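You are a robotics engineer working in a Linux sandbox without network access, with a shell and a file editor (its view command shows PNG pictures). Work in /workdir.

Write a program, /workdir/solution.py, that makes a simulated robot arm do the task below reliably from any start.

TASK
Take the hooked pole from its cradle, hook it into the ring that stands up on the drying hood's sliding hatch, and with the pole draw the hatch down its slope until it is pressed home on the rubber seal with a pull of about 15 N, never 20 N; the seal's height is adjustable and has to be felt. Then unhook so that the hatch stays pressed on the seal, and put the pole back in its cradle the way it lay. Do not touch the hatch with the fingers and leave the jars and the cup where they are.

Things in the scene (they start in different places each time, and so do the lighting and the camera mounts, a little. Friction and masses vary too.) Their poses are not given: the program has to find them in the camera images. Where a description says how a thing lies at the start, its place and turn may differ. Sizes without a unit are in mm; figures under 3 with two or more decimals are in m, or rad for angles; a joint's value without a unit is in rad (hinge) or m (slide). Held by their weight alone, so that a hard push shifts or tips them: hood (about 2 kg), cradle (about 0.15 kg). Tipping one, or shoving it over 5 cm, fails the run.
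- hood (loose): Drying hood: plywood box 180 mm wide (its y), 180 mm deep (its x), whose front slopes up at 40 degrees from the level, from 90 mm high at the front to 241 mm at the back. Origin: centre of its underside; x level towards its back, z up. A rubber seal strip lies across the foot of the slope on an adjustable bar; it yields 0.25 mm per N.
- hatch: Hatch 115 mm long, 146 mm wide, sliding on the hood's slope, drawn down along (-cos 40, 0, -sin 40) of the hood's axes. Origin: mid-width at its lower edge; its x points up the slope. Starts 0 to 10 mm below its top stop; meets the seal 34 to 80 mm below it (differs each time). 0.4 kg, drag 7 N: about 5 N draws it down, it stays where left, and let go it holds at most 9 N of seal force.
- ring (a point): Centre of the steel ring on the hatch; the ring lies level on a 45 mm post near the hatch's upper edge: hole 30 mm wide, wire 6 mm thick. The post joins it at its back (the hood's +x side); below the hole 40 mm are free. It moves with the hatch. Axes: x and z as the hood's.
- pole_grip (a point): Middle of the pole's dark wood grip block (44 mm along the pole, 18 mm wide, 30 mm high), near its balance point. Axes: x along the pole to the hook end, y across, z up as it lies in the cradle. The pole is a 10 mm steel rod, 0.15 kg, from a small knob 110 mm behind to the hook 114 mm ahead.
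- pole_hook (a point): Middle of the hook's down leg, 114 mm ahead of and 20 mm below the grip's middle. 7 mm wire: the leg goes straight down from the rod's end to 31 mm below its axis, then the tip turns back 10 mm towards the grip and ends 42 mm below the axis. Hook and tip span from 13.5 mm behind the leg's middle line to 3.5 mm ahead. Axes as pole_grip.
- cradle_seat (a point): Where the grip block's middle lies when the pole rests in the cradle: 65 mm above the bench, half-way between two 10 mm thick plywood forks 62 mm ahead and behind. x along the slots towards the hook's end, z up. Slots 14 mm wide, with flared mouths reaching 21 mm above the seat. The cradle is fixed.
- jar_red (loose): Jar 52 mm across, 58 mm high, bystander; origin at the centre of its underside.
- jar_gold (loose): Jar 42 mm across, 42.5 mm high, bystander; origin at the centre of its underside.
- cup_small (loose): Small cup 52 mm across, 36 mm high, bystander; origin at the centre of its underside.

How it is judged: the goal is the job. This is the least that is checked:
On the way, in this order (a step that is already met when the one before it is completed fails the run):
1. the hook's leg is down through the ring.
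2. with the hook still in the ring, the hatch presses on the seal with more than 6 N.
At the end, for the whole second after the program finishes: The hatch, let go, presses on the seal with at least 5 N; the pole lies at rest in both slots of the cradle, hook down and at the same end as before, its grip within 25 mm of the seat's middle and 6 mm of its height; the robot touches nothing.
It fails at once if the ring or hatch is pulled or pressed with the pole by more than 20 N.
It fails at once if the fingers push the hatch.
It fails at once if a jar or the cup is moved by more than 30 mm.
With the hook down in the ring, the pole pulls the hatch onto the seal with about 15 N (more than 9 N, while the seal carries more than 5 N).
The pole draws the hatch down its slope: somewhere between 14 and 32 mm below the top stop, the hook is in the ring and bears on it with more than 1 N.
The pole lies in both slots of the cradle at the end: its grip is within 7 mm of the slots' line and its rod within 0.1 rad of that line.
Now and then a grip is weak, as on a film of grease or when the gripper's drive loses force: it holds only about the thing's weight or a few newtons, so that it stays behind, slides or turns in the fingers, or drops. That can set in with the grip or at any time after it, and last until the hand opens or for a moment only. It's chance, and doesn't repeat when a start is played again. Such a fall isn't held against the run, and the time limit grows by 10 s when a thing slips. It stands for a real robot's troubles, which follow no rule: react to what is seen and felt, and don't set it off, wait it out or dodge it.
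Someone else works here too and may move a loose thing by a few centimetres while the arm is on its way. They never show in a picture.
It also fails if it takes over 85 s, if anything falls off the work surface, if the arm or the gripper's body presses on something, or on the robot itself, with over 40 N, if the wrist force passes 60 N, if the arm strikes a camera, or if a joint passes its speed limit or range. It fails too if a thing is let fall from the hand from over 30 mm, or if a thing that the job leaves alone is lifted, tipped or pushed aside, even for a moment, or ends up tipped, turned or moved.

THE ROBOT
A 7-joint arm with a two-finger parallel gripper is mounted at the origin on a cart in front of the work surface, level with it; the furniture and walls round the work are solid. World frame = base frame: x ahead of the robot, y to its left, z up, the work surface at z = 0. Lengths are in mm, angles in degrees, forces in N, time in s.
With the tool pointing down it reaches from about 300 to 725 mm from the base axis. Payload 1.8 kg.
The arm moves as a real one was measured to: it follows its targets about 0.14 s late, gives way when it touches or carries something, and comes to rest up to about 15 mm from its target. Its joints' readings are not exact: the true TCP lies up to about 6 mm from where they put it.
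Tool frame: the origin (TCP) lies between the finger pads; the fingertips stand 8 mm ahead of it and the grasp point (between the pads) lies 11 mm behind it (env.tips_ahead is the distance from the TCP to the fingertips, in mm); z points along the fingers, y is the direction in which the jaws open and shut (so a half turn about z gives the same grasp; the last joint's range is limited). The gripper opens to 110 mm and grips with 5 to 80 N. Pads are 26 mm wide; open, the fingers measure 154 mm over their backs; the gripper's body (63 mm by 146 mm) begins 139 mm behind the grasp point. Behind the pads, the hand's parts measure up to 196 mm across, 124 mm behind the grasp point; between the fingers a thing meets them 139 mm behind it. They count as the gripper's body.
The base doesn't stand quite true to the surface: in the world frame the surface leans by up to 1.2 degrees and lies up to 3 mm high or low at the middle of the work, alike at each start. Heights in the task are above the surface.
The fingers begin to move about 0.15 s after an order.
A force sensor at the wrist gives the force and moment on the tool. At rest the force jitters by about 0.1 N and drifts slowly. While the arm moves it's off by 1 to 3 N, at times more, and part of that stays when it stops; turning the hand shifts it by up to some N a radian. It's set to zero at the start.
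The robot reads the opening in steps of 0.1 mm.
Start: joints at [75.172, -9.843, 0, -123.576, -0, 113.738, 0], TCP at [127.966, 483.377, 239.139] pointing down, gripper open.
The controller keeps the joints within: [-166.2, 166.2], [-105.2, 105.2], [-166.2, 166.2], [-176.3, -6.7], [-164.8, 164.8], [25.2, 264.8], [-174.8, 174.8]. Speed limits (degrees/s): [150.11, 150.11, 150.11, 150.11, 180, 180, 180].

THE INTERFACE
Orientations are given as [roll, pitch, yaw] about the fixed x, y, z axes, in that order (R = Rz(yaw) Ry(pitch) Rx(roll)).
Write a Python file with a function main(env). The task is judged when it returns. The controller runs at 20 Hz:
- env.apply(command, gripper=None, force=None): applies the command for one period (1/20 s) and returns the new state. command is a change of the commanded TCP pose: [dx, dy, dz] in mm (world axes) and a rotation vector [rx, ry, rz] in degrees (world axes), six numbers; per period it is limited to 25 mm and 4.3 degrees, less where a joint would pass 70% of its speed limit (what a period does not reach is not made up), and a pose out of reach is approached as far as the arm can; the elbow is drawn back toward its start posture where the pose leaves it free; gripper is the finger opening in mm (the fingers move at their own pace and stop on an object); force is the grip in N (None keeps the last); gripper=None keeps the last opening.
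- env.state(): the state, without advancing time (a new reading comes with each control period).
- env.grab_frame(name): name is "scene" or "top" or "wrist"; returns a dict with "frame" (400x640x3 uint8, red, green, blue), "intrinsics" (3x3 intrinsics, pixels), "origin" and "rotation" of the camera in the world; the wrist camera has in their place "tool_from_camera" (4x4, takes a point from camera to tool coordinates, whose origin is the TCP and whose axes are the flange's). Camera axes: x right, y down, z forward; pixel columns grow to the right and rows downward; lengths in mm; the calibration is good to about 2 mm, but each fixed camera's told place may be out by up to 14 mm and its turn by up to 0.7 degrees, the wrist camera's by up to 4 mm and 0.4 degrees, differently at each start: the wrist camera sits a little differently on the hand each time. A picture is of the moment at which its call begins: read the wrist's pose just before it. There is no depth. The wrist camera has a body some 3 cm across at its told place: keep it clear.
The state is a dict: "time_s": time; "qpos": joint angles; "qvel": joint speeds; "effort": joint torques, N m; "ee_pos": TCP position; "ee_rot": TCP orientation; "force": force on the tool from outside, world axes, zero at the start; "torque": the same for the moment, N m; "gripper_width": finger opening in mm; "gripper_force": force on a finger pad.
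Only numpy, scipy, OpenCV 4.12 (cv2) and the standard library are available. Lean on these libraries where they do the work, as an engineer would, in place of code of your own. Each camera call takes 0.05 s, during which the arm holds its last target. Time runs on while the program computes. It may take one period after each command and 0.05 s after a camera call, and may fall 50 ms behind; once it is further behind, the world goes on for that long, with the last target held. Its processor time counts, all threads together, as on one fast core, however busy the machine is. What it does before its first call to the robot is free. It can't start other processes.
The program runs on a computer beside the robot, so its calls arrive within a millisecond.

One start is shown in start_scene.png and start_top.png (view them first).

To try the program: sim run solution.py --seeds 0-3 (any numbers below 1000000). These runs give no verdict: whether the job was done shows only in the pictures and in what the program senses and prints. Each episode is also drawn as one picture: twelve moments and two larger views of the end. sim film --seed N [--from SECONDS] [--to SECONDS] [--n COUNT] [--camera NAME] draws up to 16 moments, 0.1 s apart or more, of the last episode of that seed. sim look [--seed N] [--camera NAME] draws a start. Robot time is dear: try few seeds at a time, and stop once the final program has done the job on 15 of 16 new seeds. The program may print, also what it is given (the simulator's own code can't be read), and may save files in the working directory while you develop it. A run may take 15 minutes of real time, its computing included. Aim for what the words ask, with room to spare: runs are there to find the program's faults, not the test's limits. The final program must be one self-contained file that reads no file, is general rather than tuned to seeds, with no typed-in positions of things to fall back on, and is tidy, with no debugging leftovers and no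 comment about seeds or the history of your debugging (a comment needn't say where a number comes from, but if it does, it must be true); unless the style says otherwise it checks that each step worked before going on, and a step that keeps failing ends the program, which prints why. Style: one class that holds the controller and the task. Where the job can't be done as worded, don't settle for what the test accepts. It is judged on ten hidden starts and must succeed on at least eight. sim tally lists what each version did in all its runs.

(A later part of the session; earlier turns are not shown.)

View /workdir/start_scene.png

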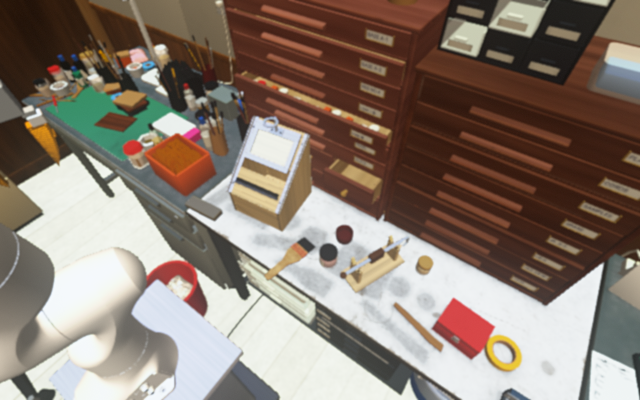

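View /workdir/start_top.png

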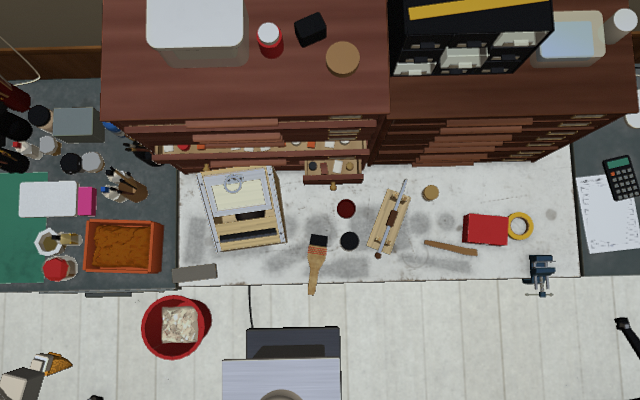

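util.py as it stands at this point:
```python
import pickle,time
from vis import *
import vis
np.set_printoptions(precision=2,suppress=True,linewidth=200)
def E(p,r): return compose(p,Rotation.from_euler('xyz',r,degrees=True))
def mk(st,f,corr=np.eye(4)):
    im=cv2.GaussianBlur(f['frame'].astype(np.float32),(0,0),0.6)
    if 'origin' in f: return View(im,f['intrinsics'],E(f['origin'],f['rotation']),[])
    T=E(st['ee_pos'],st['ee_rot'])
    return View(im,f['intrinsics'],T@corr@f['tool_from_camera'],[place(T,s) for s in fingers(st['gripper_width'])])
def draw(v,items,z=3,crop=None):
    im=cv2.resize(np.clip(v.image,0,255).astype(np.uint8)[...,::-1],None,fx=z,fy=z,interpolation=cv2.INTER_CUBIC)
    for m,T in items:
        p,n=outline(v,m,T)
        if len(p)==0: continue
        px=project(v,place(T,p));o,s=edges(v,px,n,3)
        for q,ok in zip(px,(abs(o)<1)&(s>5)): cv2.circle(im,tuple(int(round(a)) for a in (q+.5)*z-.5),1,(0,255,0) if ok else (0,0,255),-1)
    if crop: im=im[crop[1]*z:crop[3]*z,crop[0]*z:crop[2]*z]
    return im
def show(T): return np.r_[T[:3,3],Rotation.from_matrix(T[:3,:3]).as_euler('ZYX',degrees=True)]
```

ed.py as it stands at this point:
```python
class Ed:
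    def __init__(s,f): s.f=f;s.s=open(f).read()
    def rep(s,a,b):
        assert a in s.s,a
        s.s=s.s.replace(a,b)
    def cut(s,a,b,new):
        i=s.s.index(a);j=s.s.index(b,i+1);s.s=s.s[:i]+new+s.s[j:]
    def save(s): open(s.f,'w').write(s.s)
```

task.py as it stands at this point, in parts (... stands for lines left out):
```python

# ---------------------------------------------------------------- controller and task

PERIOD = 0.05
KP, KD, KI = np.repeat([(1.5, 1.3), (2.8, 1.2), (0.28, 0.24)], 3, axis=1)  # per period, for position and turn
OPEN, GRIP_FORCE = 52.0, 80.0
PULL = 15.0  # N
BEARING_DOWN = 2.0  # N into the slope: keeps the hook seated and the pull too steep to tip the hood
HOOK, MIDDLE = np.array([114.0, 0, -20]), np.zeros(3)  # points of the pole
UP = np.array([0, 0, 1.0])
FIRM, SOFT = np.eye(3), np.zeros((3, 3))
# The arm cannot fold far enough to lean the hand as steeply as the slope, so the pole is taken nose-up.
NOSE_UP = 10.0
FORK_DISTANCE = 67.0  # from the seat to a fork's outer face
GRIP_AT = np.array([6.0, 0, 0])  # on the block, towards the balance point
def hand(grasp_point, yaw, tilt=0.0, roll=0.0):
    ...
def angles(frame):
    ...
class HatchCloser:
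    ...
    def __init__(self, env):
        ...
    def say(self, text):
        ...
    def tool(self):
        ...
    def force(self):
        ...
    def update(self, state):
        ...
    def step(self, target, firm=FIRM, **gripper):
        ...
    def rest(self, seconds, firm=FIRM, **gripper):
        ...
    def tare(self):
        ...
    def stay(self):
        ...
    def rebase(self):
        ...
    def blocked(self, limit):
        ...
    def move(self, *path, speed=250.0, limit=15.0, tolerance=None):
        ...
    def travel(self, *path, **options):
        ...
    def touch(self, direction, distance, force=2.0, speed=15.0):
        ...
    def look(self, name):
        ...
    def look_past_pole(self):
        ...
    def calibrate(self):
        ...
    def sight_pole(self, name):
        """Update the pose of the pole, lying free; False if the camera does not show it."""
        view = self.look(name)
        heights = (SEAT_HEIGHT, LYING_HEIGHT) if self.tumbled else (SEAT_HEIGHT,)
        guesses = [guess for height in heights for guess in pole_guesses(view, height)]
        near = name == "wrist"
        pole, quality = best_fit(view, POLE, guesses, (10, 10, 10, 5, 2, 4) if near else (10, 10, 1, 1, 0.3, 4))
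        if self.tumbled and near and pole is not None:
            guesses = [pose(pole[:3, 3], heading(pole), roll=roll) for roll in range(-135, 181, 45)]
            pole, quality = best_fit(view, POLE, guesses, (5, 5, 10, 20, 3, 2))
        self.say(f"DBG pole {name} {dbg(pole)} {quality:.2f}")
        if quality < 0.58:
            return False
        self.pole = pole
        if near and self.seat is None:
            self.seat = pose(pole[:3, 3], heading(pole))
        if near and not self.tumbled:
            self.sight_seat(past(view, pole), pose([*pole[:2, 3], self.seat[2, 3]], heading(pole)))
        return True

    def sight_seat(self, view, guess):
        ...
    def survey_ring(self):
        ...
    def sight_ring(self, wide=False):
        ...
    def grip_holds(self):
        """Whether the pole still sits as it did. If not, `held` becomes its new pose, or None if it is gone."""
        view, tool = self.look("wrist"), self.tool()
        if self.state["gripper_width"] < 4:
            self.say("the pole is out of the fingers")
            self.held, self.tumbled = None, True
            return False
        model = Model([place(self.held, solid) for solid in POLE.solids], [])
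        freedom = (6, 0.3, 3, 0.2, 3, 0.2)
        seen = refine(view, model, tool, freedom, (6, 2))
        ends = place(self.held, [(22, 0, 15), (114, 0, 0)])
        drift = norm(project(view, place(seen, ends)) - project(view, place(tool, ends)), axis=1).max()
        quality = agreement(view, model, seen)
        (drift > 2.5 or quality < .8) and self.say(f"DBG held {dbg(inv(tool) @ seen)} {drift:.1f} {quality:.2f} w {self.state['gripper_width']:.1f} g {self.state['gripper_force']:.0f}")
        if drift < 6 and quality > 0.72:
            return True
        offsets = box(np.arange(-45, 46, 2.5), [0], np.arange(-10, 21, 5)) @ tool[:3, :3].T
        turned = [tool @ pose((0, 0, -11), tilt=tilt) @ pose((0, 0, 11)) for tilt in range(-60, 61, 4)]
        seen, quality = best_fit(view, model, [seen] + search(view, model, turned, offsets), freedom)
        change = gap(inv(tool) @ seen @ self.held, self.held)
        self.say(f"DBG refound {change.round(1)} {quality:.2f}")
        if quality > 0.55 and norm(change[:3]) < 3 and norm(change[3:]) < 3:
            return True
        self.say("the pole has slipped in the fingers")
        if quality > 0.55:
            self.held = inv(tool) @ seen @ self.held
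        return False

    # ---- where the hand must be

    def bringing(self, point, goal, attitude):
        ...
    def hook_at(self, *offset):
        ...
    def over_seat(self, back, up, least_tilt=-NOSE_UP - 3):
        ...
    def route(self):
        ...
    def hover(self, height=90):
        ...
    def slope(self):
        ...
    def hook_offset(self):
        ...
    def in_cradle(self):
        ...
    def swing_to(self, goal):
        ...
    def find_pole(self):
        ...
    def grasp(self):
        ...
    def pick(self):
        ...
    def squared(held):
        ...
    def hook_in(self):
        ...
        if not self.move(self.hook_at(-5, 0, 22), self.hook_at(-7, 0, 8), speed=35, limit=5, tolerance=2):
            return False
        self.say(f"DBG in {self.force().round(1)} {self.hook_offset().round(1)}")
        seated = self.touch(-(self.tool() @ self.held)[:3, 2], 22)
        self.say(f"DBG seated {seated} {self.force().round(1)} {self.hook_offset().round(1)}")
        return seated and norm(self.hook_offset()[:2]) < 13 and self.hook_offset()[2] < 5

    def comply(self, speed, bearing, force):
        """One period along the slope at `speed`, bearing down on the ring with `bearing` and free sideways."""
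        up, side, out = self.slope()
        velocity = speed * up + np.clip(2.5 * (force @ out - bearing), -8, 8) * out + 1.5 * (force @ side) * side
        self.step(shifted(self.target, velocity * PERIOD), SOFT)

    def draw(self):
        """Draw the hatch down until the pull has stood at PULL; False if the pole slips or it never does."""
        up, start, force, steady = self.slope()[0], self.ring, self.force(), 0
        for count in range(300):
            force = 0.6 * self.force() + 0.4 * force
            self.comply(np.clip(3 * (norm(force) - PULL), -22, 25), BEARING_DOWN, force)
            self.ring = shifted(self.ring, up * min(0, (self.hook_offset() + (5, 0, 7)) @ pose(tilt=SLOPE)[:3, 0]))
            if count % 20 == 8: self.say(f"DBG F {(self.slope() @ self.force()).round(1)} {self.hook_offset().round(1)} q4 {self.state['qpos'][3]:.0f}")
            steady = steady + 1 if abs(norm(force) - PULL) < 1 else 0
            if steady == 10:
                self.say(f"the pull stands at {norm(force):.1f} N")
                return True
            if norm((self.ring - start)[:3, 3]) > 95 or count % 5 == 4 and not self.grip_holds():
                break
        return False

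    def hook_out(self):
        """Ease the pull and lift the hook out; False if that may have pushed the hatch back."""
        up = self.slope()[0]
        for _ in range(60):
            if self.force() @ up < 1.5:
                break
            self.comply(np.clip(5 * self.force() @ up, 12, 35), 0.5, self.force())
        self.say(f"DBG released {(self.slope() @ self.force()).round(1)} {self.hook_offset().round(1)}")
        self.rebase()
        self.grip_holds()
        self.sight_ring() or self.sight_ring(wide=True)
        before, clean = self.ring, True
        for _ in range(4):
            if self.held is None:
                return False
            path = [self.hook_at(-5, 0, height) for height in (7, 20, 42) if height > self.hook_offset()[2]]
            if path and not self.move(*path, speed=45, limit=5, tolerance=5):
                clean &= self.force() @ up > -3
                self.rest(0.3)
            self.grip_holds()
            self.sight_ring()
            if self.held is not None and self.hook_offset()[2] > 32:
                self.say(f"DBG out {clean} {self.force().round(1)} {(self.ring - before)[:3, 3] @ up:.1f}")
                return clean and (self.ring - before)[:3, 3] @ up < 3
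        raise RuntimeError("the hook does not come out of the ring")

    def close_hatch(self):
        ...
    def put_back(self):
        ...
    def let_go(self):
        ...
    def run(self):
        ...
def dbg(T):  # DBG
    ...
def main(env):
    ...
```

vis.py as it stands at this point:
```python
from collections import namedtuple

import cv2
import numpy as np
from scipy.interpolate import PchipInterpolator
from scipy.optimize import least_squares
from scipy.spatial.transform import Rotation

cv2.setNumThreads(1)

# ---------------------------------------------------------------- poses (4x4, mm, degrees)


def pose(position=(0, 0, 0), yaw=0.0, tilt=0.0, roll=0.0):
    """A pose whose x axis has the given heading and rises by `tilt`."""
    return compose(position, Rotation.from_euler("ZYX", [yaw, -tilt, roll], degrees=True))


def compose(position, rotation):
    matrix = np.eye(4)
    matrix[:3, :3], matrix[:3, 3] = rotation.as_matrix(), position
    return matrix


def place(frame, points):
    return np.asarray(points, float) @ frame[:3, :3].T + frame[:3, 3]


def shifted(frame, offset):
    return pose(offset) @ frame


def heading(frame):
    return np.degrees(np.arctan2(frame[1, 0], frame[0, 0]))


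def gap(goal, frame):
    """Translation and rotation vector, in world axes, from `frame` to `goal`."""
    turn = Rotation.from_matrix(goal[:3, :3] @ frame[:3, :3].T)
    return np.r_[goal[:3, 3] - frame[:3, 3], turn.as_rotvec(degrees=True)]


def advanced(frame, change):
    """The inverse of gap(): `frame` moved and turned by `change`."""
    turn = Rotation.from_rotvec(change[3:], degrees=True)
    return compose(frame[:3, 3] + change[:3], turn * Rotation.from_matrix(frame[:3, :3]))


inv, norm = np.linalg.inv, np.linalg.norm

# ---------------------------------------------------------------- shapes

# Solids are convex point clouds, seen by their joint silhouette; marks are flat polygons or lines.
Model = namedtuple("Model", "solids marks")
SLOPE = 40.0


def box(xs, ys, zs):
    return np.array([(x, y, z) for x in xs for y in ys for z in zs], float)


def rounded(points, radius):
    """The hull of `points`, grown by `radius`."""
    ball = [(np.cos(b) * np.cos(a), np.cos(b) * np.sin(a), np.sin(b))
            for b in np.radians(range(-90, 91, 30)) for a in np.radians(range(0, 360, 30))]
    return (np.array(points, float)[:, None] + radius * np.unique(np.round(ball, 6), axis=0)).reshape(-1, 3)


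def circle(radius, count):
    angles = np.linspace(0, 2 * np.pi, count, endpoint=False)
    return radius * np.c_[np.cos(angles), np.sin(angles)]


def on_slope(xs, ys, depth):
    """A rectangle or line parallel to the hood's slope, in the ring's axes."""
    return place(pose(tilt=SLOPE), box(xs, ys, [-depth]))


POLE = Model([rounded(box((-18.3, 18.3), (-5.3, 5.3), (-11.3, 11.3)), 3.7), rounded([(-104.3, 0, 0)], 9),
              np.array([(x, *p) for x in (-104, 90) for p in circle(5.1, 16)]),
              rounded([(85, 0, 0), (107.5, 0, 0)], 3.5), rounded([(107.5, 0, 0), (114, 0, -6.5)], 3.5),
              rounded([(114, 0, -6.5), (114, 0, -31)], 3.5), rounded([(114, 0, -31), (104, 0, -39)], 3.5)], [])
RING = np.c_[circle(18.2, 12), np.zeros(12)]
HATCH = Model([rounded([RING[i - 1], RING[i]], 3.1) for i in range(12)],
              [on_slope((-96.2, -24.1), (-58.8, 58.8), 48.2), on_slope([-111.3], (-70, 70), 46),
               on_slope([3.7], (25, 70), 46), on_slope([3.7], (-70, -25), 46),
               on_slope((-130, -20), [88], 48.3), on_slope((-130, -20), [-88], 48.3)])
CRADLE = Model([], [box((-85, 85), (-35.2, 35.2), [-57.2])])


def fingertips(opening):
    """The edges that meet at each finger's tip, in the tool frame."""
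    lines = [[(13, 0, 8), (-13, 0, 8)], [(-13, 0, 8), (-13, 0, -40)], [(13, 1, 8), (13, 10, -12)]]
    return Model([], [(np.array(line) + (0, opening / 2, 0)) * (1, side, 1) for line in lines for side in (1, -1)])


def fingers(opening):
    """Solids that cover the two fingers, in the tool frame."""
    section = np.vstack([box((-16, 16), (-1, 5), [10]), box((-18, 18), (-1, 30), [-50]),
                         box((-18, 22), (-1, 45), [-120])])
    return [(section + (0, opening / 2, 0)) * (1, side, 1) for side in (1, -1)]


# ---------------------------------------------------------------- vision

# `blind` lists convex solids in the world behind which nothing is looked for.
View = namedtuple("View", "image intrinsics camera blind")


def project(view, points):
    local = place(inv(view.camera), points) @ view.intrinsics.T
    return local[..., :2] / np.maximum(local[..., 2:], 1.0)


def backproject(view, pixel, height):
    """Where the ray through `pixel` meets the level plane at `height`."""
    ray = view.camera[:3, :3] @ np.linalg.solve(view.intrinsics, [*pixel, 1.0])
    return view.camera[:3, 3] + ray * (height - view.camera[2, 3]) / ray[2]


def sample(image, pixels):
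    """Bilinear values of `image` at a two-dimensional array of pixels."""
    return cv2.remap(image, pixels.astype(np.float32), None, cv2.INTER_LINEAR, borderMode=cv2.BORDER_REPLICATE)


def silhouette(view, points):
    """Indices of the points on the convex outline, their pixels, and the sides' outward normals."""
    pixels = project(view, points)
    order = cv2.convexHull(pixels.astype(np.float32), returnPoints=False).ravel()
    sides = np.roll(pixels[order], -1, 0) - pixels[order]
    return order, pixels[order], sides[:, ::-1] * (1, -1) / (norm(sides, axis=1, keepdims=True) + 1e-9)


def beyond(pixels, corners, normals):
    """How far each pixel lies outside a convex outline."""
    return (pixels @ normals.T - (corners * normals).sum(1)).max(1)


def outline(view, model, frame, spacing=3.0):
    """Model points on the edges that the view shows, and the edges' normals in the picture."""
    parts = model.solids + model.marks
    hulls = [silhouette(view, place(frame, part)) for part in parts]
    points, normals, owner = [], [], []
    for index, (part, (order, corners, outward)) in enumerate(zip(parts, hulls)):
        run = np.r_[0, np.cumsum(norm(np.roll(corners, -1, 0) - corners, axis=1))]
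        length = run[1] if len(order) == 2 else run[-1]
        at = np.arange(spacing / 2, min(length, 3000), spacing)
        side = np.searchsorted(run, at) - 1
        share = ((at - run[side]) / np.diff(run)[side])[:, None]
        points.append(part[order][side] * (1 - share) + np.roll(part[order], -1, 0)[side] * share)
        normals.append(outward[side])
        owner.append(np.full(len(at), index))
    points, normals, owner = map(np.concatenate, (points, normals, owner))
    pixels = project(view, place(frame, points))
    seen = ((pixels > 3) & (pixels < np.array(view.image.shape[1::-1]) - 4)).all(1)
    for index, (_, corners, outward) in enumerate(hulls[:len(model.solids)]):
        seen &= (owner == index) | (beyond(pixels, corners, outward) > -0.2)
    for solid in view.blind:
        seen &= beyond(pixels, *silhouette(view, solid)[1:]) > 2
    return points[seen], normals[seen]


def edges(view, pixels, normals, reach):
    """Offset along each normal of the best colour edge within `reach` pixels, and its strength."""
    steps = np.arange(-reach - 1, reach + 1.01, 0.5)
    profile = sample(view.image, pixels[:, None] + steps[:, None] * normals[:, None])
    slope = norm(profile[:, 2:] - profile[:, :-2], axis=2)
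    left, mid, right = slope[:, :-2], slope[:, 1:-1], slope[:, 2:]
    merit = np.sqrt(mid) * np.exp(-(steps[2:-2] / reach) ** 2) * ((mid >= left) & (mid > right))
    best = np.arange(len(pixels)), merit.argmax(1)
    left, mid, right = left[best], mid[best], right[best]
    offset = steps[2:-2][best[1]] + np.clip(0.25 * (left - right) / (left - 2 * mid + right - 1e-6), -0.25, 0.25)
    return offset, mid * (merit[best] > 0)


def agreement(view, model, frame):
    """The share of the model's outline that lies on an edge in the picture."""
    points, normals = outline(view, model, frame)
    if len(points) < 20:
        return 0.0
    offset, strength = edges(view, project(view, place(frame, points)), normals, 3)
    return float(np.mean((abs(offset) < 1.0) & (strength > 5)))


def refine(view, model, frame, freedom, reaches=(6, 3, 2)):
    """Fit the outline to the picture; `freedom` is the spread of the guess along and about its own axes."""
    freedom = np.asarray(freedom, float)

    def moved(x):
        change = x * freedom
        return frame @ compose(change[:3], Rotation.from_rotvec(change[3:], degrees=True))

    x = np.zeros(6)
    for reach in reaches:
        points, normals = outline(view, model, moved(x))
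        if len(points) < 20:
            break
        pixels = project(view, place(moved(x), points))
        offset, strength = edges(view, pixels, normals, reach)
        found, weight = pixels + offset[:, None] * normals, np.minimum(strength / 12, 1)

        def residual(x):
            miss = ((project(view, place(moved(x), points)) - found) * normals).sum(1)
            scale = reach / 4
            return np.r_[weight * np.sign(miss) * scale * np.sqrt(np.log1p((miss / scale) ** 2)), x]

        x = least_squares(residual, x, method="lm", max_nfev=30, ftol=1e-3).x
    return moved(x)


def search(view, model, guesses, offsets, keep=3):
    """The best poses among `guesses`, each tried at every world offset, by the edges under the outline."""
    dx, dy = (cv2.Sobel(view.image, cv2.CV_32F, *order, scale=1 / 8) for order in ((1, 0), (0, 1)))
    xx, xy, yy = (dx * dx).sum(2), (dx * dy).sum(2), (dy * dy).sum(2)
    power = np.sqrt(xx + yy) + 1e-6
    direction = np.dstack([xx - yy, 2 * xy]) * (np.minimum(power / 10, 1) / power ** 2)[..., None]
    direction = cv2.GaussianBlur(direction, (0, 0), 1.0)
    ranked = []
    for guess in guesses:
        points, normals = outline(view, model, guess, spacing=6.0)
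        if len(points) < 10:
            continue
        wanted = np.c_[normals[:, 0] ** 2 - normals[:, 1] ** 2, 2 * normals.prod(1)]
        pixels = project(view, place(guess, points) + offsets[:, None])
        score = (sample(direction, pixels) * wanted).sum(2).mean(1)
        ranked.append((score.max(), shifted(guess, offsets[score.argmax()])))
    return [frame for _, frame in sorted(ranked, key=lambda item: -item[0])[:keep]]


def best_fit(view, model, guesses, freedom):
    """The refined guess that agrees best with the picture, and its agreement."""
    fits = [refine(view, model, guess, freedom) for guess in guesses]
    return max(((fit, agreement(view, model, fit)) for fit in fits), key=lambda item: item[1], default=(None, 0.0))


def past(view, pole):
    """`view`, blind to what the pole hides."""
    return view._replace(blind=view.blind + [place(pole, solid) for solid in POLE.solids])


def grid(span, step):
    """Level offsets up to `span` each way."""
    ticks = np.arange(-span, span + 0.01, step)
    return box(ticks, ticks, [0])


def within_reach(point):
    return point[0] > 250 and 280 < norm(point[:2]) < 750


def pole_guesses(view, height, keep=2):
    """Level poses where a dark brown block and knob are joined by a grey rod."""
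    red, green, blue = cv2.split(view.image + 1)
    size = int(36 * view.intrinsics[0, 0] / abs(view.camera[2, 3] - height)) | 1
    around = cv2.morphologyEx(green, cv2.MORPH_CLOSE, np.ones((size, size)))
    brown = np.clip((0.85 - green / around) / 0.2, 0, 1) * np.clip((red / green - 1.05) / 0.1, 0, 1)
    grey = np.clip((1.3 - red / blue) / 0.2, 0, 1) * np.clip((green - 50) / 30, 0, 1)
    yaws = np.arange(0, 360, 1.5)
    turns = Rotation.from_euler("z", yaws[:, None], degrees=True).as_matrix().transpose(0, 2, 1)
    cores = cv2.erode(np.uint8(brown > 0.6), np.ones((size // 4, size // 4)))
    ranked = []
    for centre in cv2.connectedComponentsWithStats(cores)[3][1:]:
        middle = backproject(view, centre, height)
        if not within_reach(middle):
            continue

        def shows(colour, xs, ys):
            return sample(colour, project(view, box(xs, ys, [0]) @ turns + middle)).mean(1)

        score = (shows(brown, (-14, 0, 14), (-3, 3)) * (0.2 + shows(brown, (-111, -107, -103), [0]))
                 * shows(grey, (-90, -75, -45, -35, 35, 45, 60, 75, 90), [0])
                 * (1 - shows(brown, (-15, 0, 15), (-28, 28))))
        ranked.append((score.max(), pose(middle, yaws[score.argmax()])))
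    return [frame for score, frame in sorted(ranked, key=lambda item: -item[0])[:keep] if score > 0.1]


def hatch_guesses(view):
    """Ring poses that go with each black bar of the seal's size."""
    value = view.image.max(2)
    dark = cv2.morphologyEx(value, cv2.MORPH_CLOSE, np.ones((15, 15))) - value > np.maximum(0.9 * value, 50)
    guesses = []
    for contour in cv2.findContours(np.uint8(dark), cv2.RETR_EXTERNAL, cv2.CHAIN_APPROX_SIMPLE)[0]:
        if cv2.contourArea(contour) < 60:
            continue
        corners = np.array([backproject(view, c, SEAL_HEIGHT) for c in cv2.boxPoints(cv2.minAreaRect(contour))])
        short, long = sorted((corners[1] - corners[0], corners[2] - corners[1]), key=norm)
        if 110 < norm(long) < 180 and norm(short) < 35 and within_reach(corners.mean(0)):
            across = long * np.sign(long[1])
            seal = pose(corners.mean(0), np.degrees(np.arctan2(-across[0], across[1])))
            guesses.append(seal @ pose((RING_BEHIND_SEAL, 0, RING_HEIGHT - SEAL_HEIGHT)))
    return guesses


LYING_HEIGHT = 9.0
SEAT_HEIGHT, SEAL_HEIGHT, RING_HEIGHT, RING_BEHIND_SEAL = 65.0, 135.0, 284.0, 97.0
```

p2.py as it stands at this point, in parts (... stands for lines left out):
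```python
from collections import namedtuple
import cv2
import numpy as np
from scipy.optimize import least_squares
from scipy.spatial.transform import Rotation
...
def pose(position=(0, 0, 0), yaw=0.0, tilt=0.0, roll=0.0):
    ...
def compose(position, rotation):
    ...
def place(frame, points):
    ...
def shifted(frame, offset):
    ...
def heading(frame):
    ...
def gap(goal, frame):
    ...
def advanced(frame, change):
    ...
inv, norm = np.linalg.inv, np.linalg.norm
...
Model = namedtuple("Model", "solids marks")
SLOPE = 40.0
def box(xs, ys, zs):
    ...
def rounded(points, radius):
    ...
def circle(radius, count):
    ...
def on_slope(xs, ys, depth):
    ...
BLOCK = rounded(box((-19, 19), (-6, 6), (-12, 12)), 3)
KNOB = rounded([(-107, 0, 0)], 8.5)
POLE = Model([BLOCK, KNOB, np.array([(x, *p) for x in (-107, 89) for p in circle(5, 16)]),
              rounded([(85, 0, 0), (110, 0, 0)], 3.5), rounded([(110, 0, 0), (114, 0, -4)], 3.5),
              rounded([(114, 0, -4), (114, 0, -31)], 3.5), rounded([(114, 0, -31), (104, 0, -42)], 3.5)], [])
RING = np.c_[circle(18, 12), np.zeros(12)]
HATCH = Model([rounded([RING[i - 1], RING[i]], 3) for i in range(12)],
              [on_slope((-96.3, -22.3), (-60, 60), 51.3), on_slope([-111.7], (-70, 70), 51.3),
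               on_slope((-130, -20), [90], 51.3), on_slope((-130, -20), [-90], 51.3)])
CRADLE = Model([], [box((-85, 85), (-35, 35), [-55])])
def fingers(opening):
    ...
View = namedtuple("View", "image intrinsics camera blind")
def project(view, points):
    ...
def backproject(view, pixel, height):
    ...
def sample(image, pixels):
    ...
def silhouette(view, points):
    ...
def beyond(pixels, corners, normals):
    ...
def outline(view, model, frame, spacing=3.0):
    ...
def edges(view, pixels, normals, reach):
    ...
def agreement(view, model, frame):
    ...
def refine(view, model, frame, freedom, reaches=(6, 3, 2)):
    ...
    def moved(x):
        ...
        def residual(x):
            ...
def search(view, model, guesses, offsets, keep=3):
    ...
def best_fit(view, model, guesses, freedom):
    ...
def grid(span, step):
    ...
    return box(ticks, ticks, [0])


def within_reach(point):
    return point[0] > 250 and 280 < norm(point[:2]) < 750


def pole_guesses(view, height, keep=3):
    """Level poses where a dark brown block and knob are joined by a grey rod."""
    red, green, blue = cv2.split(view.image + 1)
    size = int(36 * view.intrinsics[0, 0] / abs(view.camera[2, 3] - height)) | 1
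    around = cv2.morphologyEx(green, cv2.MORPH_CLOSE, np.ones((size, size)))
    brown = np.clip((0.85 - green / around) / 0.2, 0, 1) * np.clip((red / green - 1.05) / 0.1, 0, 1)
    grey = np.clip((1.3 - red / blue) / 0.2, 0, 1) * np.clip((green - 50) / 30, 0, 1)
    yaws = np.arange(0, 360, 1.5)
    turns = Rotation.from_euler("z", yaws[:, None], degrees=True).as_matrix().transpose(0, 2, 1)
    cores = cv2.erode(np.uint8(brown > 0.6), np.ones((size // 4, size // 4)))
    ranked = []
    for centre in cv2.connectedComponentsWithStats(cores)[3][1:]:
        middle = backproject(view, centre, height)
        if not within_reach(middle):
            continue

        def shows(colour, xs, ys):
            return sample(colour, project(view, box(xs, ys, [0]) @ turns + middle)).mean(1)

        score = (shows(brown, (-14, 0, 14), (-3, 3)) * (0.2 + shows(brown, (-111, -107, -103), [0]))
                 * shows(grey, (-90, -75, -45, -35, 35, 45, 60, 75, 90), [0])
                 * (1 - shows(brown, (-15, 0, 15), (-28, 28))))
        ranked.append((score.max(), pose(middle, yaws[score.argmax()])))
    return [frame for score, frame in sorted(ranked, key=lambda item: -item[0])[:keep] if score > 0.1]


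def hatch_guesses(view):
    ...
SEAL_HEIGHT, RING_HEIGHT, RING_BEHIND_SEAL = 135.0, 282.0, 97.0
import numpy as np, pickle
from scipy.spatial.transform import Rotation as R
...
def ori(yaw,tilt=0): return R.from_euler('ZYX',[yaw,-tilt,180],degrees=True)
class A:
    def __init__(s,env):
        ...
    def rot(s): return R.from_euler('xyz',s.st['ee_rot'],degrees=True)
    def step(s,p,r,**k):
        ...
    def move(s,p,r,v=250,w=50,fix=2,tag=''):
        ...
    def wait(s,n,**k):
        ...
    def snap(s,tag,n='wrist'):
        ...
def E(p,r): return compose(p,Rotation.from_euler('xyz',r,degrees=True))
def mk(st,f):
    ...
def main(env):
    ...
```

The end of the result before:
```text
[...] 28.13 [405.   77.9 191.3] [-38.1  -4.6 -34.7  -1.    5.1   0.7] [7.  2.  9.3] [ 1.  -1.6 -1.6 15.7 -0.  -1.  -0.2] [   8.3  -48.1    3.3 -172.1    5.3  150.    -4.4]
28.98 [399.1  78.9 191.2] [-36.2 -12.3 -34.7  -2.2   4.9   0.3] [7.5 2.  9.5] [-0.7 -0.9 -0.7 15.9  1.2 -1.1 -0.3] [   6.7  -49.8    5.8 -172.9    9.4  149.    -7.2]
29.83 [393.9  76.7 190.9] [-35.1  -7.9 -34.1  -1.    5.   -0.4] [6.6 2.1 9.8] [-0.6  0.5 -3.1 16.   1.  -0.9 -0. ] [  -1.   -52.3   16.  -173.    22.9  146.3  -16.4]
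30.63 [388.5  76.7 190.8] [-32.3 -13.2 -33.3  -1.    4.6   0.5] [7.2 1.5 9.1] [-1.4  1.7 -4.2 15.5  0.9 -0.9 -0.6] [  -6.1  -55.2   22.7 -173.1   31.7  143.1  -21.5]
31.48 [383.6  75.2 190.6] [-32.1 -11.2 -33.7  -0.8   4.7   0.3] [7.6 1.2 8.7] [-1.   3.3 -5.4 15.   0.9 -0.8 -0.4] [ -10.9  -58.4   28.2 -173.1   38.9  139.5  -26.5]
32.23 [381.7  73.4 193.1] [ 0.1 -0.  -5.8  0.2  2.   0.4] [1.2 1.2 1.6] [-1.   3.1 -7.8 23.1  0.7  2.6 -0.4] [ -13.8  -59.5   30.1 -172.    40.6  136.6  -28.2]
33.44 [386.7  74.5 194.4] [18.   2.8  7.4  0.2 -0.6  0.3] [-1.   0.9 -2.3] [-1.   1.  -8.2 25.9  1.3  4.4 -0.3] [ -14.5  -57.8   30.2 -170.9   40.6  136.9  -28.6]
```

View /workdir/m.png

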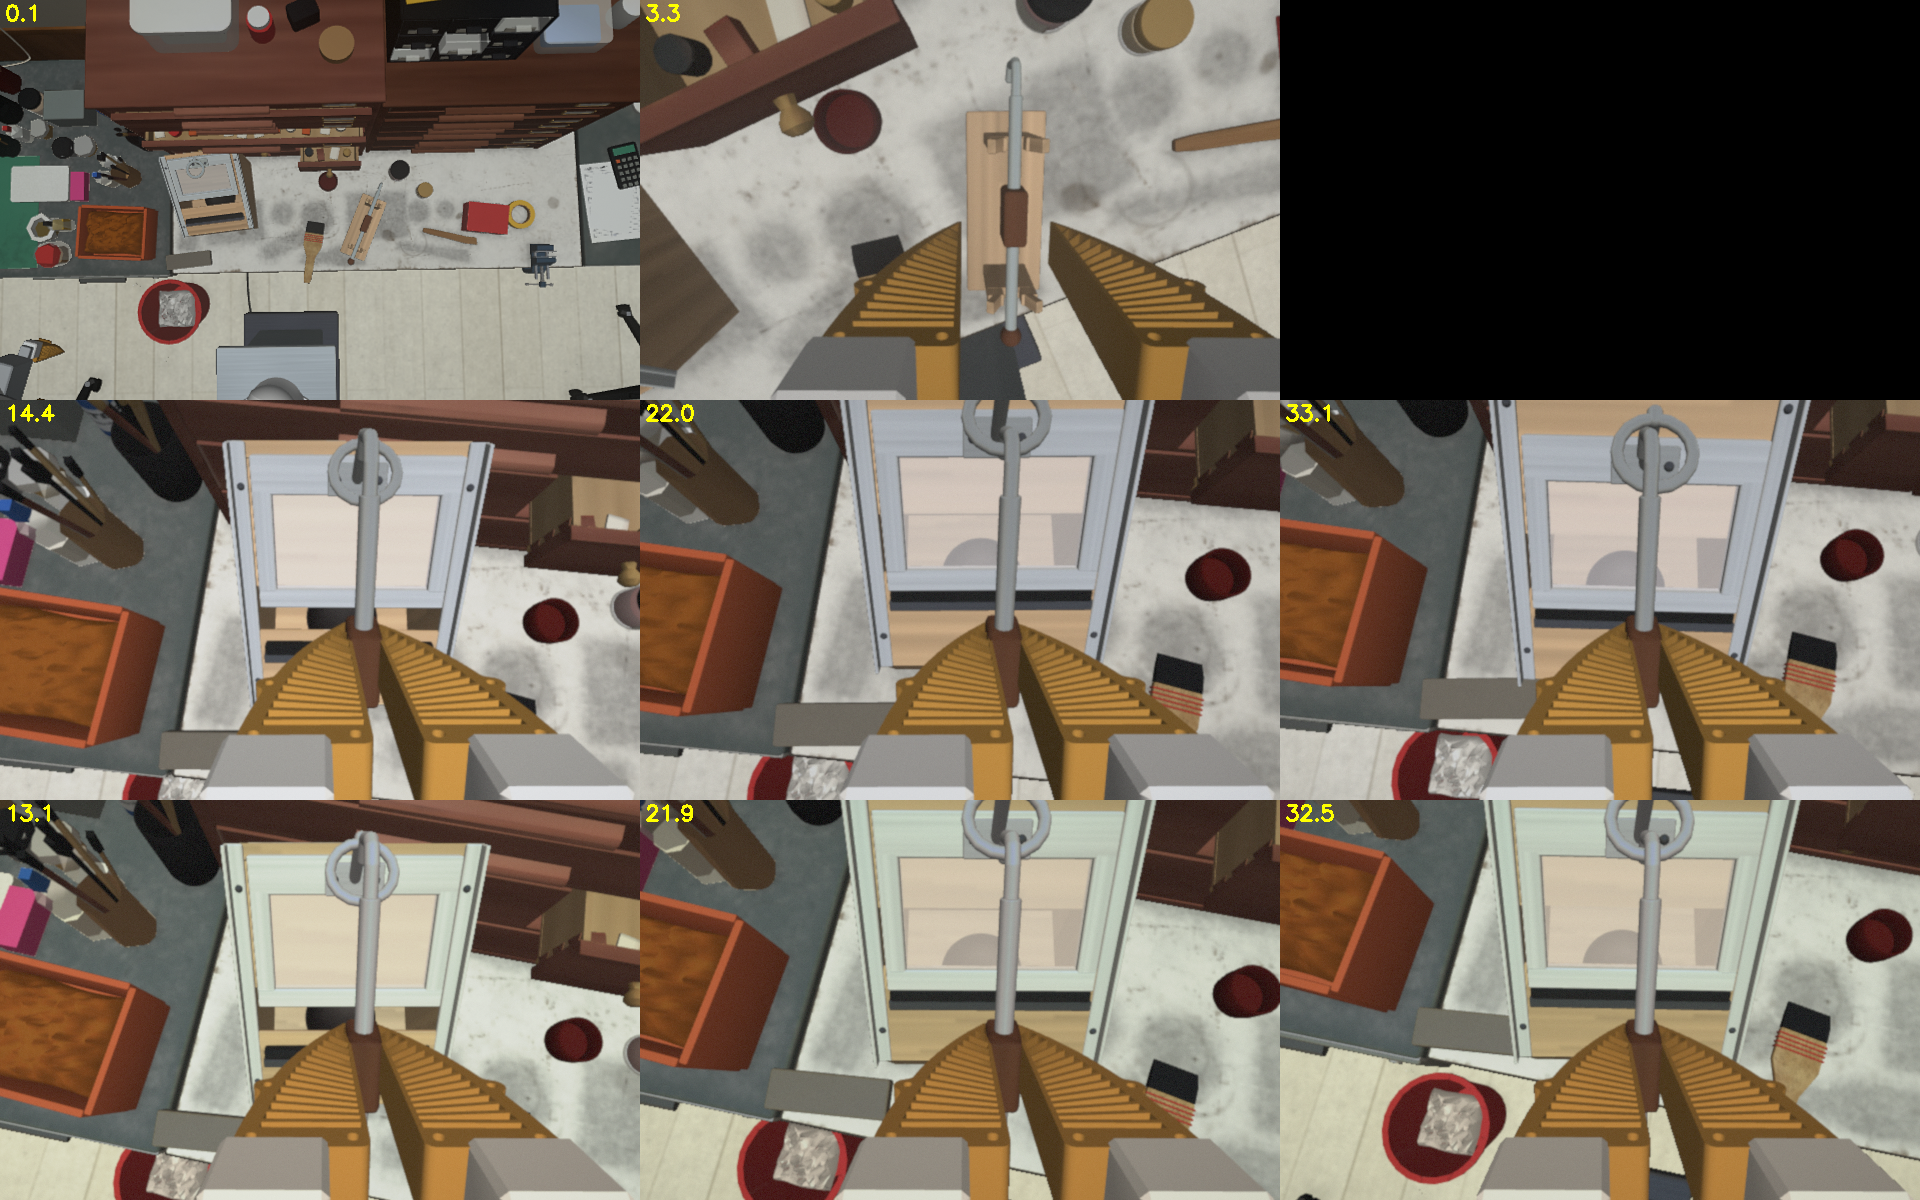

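```bash
cd /workdir; cat vis.py task.py > p3.py; cat >> p3.py <<'E'

class T(HatchCloser):
    def draw(self):
        up,side,out=self.slope();f=self.force()
        for c in range(150):
            f=.6*self.force()+.4*f
            self.comply(np.clip(3*(f@up-3),-22,25),2+c*.075,f)
            if c%10==9:
                view,tool=self.look('wrist'),self.tool()
                if c==9: d=np.eye(4)
                model = Model([place(self.held, solid) for solid in POLE.solids], [])
                seen=refine(view,model,tool@d,(6,.3,3,.2,3,.2));d=inv(tool)@seen
                print('CAP',(self.slope()@f).round(1),dbg(d),self.state['gripper_width'])
        raise RuntimeError('x')
def main(env):
    try: T(env).run()
    except RuntimeError: pass
E
sim run p3.py --seeds 7,8,9 | grep -E "CAP|peaks|rror"
cat > t4.py <<'E'
from util import *
log,fr=pickle.load(open('d/r_1080.pkl','rb'));v=mk(*fr[-1][1:])
print(v.image[215,374],v.image[337,371],v.image[150,375],v.image[215,350]);print([show(g) for g in pole_guesses(v,65,5)])
E
python3 t4.py
```

```text
  peaks (forces smoothed over 0.04 s; joint_speed as a share of its limit): {'wrist_N': 11.33, 'joint_speed': 0.42}
    CAP [-0.  -0.9  3.6] 0.3 0.1 1.0 -0.0 -0.8 0.0 15.6
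    CAP [ 1.2 -0.8  4.4] 0.4 0.2 1.4 -0.0 -1.0 0.0 15.6
    CAP [ 1.5 -1.   5.1] 0.7 0.2 1.0 0.0 -0.9 -0.0 15.6
    CAP [ 2.5 -0.8  4. ] 1.4 0.2 -0.1 0.1 1.2 -0.0 15.6
    CAP [ 2.8 -0.   4.7] 1.2 0.1 -1.2 0.1 1.7 -0.1 15.6
    CAP [ 3.  -0.1  5. ] 1.2 0.1 -1.4 0.1 1.8 -0.1 15.6
    CAP [3.1 0.  5.2] 1.2 0.0 -1.6 0.2 1.8 -0.1 15.6
    CAP [3.1 0.  5.8] 1.4 0.0 -1.5 0.1 1.3 -0.0 15.6
    CAP [ 3.3 -0.   7. ] 1.3 0.0 -1.2 0.1 0.1 -0.0 15.6
    CAP [3.1 0.  8.3] 1.5 0.0 -1.1 0.1 -1.0 -0.0 15.6
    CAP [2.7 0.1 9.4] 1.6 0.1 -0.8 0.2 -1.3 -0.0 15.6
    CAP [ 2.6 -0.1  9.7] 1.5 0.0 -0.7 0.1 -2.4 -0.1 15.6
    CAP [ 2.8 -0.1 10.6] 1.5 0.1 -0.2 0.1 -3.6 -0.1 15.6
    CAP [ 2.8 -0.1 11.6] 1.4 0.0 -0.1 0.0 -4.7 -0.1 15.6
    CAP [ 3.2 -0.1 12.2] 1.4 0.1 0.5 -0.1 -6.2 -0.1 15.6
  peaks (forces smoothed over 0.04 s; joint_speed as a share of its limit): {'wrist_N': 11.39, 'joint_speed': 0.44}
    CAP [ 0.2 -0.2  4.4] 0.2 0.0 0.3 0.1 -0.9 -0.0 15.6
    CAP [ 1.2 -0.3  5.2] 0.5 0.1 0.3 0.1 -0.9 -0.0 15.6
    CAP [1.8 0.  3.6] 0.5 0.1 1.0 0.1 -1.4 -0.1 15.6
    CAP [ 2.7 -0.1  4. ] 0.4 0.1 1.1 0.1 -1.5 -0.1 15.6
    CAP [3.1 0.  4.2] 0.4 0.2 1.3 0.1 -1.7 -0.1 15.6
    CAP [3.  0.2 4.5] 0.4 0.2 1.0 0.0 -1.5 -0.2 15.6
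    CAP [3.  0.2 5.4] 0.7 0.2 0.9 0.1 -2.2 -0.2 15.6
    CAP [ 3.4 -0.3  6.5] 0.8 0.1 0.8 0.1 -3.1 -0.2 15.6
    CAP [3.1 0.1 7.6] 0.9 0.2 0.5 0.1 -3.4 -0.3 15.6
    CAP [2.9 0.  8.5] 0.9 0.1 0.5 0.0 -4.1 -0.3 15.6
    CAP [ 2.6 -0.2  9.3] 1.1 0.1 0.4 0.1 -4.6 -0.3 15.6
    CAP [2.7 0.2 9.8] 1.2 0.2 0.7 0.0 -5.0 -0.3 15.6
    CAP [ 2.9  0.  10.7] 1.3 0.2 0.6 0.1 -5.4 -0.3 15.6
    CAP [ 2.5 -0.1 11.4] 1.4 0.2 0.5 0.1 -6.0 -0.3 15.6
    CAP [ 2.7 -0.2 12.1] 1.4 0.2 0.6 0.0 -6.5 -0.3 15.6
  peaks (forces smoothed over 0.04 s; joint_speed as a share of its limit): {'wrist_N': 12.0, 'joint_speed': 0.44}
    CAP [-0.1 -0.7  3.9] 0.1 0.1 -0.3 -0.0 -0.6 0.0 15.6
    CAP [ 1.2 -0.7  4.7] 0.2 0.2 0.4 -0.0 -1.1 -0.0 15.6
    CAP [ 1.8 -0.4  5. ] 0.1 0.2 -0.0 -0.1 -1.3 -0.0 15.6
    CAP [ 2.5 -0.1  4.3] 0.1 0.2 0.7 -0.1 -1.6 -0.0 15.6
    CAP [2.8 0.3 4.2] 0.1 0.2 0.5 -0.1 -1.4 -0.0 15.6
    CAP [3.2 0.4 4.2] 0.1 0.3 0.8 -0.1 -1.5 -0.1 15.6
    CAP [3.1 0.5 5.3] 0.4 0.2 0.7 -0.1 -2.1 -0.1 15.6
    CAP [2.7 0.3 6.6] 0.4 0.3 0.7 -0.2 -3.0 -0.1 15.6
    CAP [ 3.  -0.   7.9] 0.7 0.4 1.3 -0.2 -3.5 -0.1 15.6
    CAP [2.9 0.2 8.4] 0.9 0.4 1.5 -0.2 -4.3 -0.1 15.6
    CAP [2.8 0.1 9.2] 1.2 0.4 1.7 -0.2 -4.8 -0.2 15.6
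    CAP [2.9 0.1 9.9] 1.3 0.4 1.7 -0.1 -5.2 -0.2 15.6
    CAP [ 2.4 -0.3 11. ] 1.3 0.5 1.5 -0.1 -5.5 -0.2 15.6
    CAP [ 2.9  0.  11.3] 1.6 0.5 1.7 -0.1 -6.0 -0.2 15.6
    CAP [ 2.7 -0.2 12. ] 1.6 0.5 2.0 -0.2 -6.7 -0.1 15.6
[99.61 71.04 54.86] [94.3  65.91 50.62] [151.71 158.96 159.06] [183.58 157.15 125.25]
[array([ 462.71, -420.84,   65.  ,  100.5 ,    0.  ,    0.  ]), array([ 394.5 , -160.34,   65.  ,   81.  ,    0.  ,    0.  ]), array([ 590.41,   16.1 ,   65.  , -136.5 ,    0.  ,    0.  ]), array([ 549.46, -386.45,   65.  ,   75.  ,    0.  ,    0.  ]), array([ 469.08, -244.39,   65.  ,  -49.5 ,    0.  ,    0.  ])]
```

```bash
cd /workdir; python3 - <<'E'
from ed import *
e=Ed('task.py')
e.rep('''BEARING_DOWN = 2.0  # N into the slope: keeps the hook seated and the pull too steep to tip the hood
''','''# The pull aims this far below the slope, so that it holds the hood down instead of dragging or tipping it.
LEAST_DIP, MOST_DIP = 20.0, 32.0
SEATING = 2.0  # N into the slope while the hatch slides: keeps the wire in the hook's corner
HOOKED = np.array([-5.0, 0, -6])  # the hook from the ring's centre as it pulls
''')
e.cut("    def comply(","    def hook_out(",'''    def comply(self, speed, bearing, force):
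        """One period up the slope at `speed`, bearing down on the ring with `bearing` and free sideways."""
        up, side, out = self.slope()
        velocity = speed * up + np.clip(3.5 * (force @ out - bearing), -12, 12) * out + 1.5 * (force @ side) * side
        self.step(shifted(self.target, velocity * PERIOD), SOFT)
        if force @ up > 1.5:
            self.ring = self.ring @ pose(self.hook_offset() - HOOKED)

    def draw(self):
        """Draw the hatch down until the pull has stood at PULL; False if the pole slips or it never does."""
        up, force, steady = self.slope()[0], self.force(), 0
        start = met_seal = self.ring
        for count in range(300):
            force = 0.6 * self.force() + 0.4 * force
            if force @ up < 9:
                met_seal = self.ring
            creep = -place(inv(met_seal), self.ring[:3, 3])[0]
            dip = np.radians(np.interp(creep, (4, 10), (LEAST_DIP, MOST_DIP)))
            excess = max(force @ up - PULL * np.cos(dip), norm(force) - PULL)
            bearing = np.interp(force @ up, (6.5, 9), (SEATING, PULL * np.sin(dip)))
            self.comply(np.clip(3.5 * excess, -22, 30), bearing, force)
            if force @ up > 7 and count % 3 == 0: self.say(f"DBG F {(self.slope() @ self.force()).round(1)} creep {creep:.1f} q4 {self.state['qpos'][3]:.0f}")
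            steady = steady + 1 if abs(norm(force) - PULL) < 0.8 else 0
            if steady == 10:
                self.say(f"the pull stands at {norm(force):.1f} N, {force @ up:.1f} N of it along the slope")
                return True
            if creep > 20:
                raise RuntimeError("the hood slides on the bench")
            if norm((self.ring - start)[:3, 3]) > 105 or count % 5 == 4 and not self.grip_holds():
                break
        return False

''')
e.cut('        ends = place(self.held','        self.say("the pole has slipped','''        quality = agreement(view, model, seen)
        d = inv(tool @ self.held) @ seen @ self.held  # DBG
        (abs(d[0, 3]) > 1.5 or abs(d[2, 3]) > 3 or abs(d[2, 0]) > .08 or quality < .76) and self.say(f"DBG held {dbg(d)} {quality:.2f} w {self.state['gripper_width']:.1f} g {self.state['gripper_force']:.0f}")

        def unmoved():
            change = inv(tool @ self.held) @ seen @ self.held
            give = 0.6 * abs(self.force() @ tool[:3, 2])  # the pads twist elastically under load
            return abs(change[0, 3]) < 3 and norm(change[:3, 3]) < 5 and norm(angles(change)) < 4 + give

        if quality > 0.7 and unmoved():
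            return True
        offsets = box(np.arange(-45, 46, 2.5), [0], np.arange(-10, 21, 5)) @ tool[:3, :3].T
        turned = [tool @ pose((0, 0, -11), tilt=tilt) @ pose((0, 0, 11)) for tilt in range(-60, 61, 4)]
        seen, quality = best_fit(view, model, [seen] + search(view, model, turned, offsets), freedom)
        self.say(f"DBG refound {dbg(inv(tool @ self.held) @ seen @ self.held)} {quality:.2f}")
        if quality > 0.55 and unmoved():
            return True
''')
e.rep('''        near = name == "wrist"
''','''        near = name == "wrist"
        if near:
            guesses += search(view, POLE, [self.pole @ pose(yaw=yaw) for yaw in range(-4, 5)], grid(30, 1.5), 1)
''')
e.save()
e=Ed('vis.py')
e.cut("    cores = cv2.erode","def hatch_guesses",'''    solid = cv2.blur(brown, (size // 3, size // 3))
    stride = max(2, size // 6)
    pixels = np.argwhere(solid[::stride, ::stride] > 0.8)[:, ::-1] * stride
    middles = np.array([point for point in (backproject(view, pixel, height) for pixel in pixels)
                        if within_reach(point)]).reshape(-1, 3)
    if len(middles) == 0:
        return []

    def shows(colour, xs, ys):
        """The mean of `colour` over these points of the pole, for every middle and yaw."""
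        return np.mean([sample(colour, project(view, middles[:, None] + point @ turns))
                        for point in box(xs, ys, [0])], axis=0)

    score = (shows(brown, (-15, 15), [0]) * (0.3 + shows(brown, [-105], [0]))
             * shows(grey, (-85, -45, -33, 33, 50, 70, 90), [0]) * (1 - shows(brown, [0], (-26, 26))))
    guesses = []
    while len(guesses) < keep and score.max() > 0.1:
        best, yaw = np.unravel_index(score.argmax(), score.shape)
        guesses.append(pose(middles[best], yaws[yaw]))
        score[np.ix_(norm(middles - middles[best], axis=1) < 25, np.cos(np.radians(yaws - yaws[yaw])) > 0.9)] = 0
    return guesses


''')
e.rep("np.arange(0, 360, 1.5)","np.arange(0, 360, 2.5)")
e.rep("height, keep=2","height, keep=3")
e.save()
E
cat > t4.py <<'E'
from util import *
import glob
for n in sorted(glob.glob('d/r_*.pkl')):
    log,fr=pickle.load(open(n,'rb'))
    tops=[x for x in fr if x[0]=='top'][:1];w=[x for x in fr if x[0]=='wrist' and x[1]['time_s']>2][:1]
    for nm,s,f in tops+w:
        v=mk(s,f);t=time.time();g=pole_guesses(v,65);dt=time.time()-t
        print(n,nm,'%.2f'%dt,[round(agreement(v,POLE,refine(v,POLE,x,(10,10,10,5,2,4) if nm=='wrist' else (10,10,1,1,.3,4))),2) for x in g])
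E
python3 t4.py
```

```text
d/r_1080.pkl top 0.27 [0.34, 0.98, 0.41]
d/r_1080.pkl wrist 0.08 [0.87, 0.16, 0.08]
d/r_1110.pkl top 0.34 [0.87, 0.35, 0.41]
d/r_1110.pkl wrist 0.05 [0.94, 0.16, 0.13]
d/r_295.pkl top 0.25 [0.97, 0.44, 0.25]
d/r_295.pkl wrist 0.05 [0.96, 0.05, 0.27]
d/r_3965.pkl top 0.18 [0.99, 0.37, 0.38]
d/r_3965.pkl wrist 0.06 [0.14, 0.61, 0.11]
d/r_6666.pkl top 0.23 [0.25, 0.98, 0.37]
d/r_6666.pkl wrist 0.06 [0.17, 0.94, 0.19]
d/r_7051.pkl top 0.26 [0.31, 0.99, 0.23]
d/r_7051.pkl wrist 0.04 [0.12, 0.16, 0.09]
d/r_7272.pkl top 0.26 [0.31, 1.0, 0.36]
d/r_7272.pkl wrist 0.05 [0.16, 0.95, 0.11]
d/r_91492.pkl top 0.18 [0.31, 0.97, 0.21]
d/r_91492.pkl wrist 0.07 [0.94, 0.32, 0.12]
d/r_94966.pkl top 0.27 [0.36, 0.94, 0.44]
d/r_94966.pkl wrist 0.06 [0.95, 0.32, 0.13]
d/r_95399.pkl top 0.31 [0.34, 0.32, 0.89]
d/r_95399.pkl wrist 0.08 [0.95, 0.22, 0.21]
d/r_98665.pkl top 0.32 [0.99, 0.3, 0.3]
d/r_98665.pkl wrist 0.07 [0.97, 0.09, 0.15]
d/r_99473.pkl top 0.25 [0.38, 0.39, 0.88]
d/r_99473.pkl wrist 0.06 [0.18, 0.96, 0.21]
d/r_99898.pkl top 0.25 [0.91, 0.27, 0.25]
d/r_99898.pkl wrist 0.05 [0.9, 0.09, 0.12]
```

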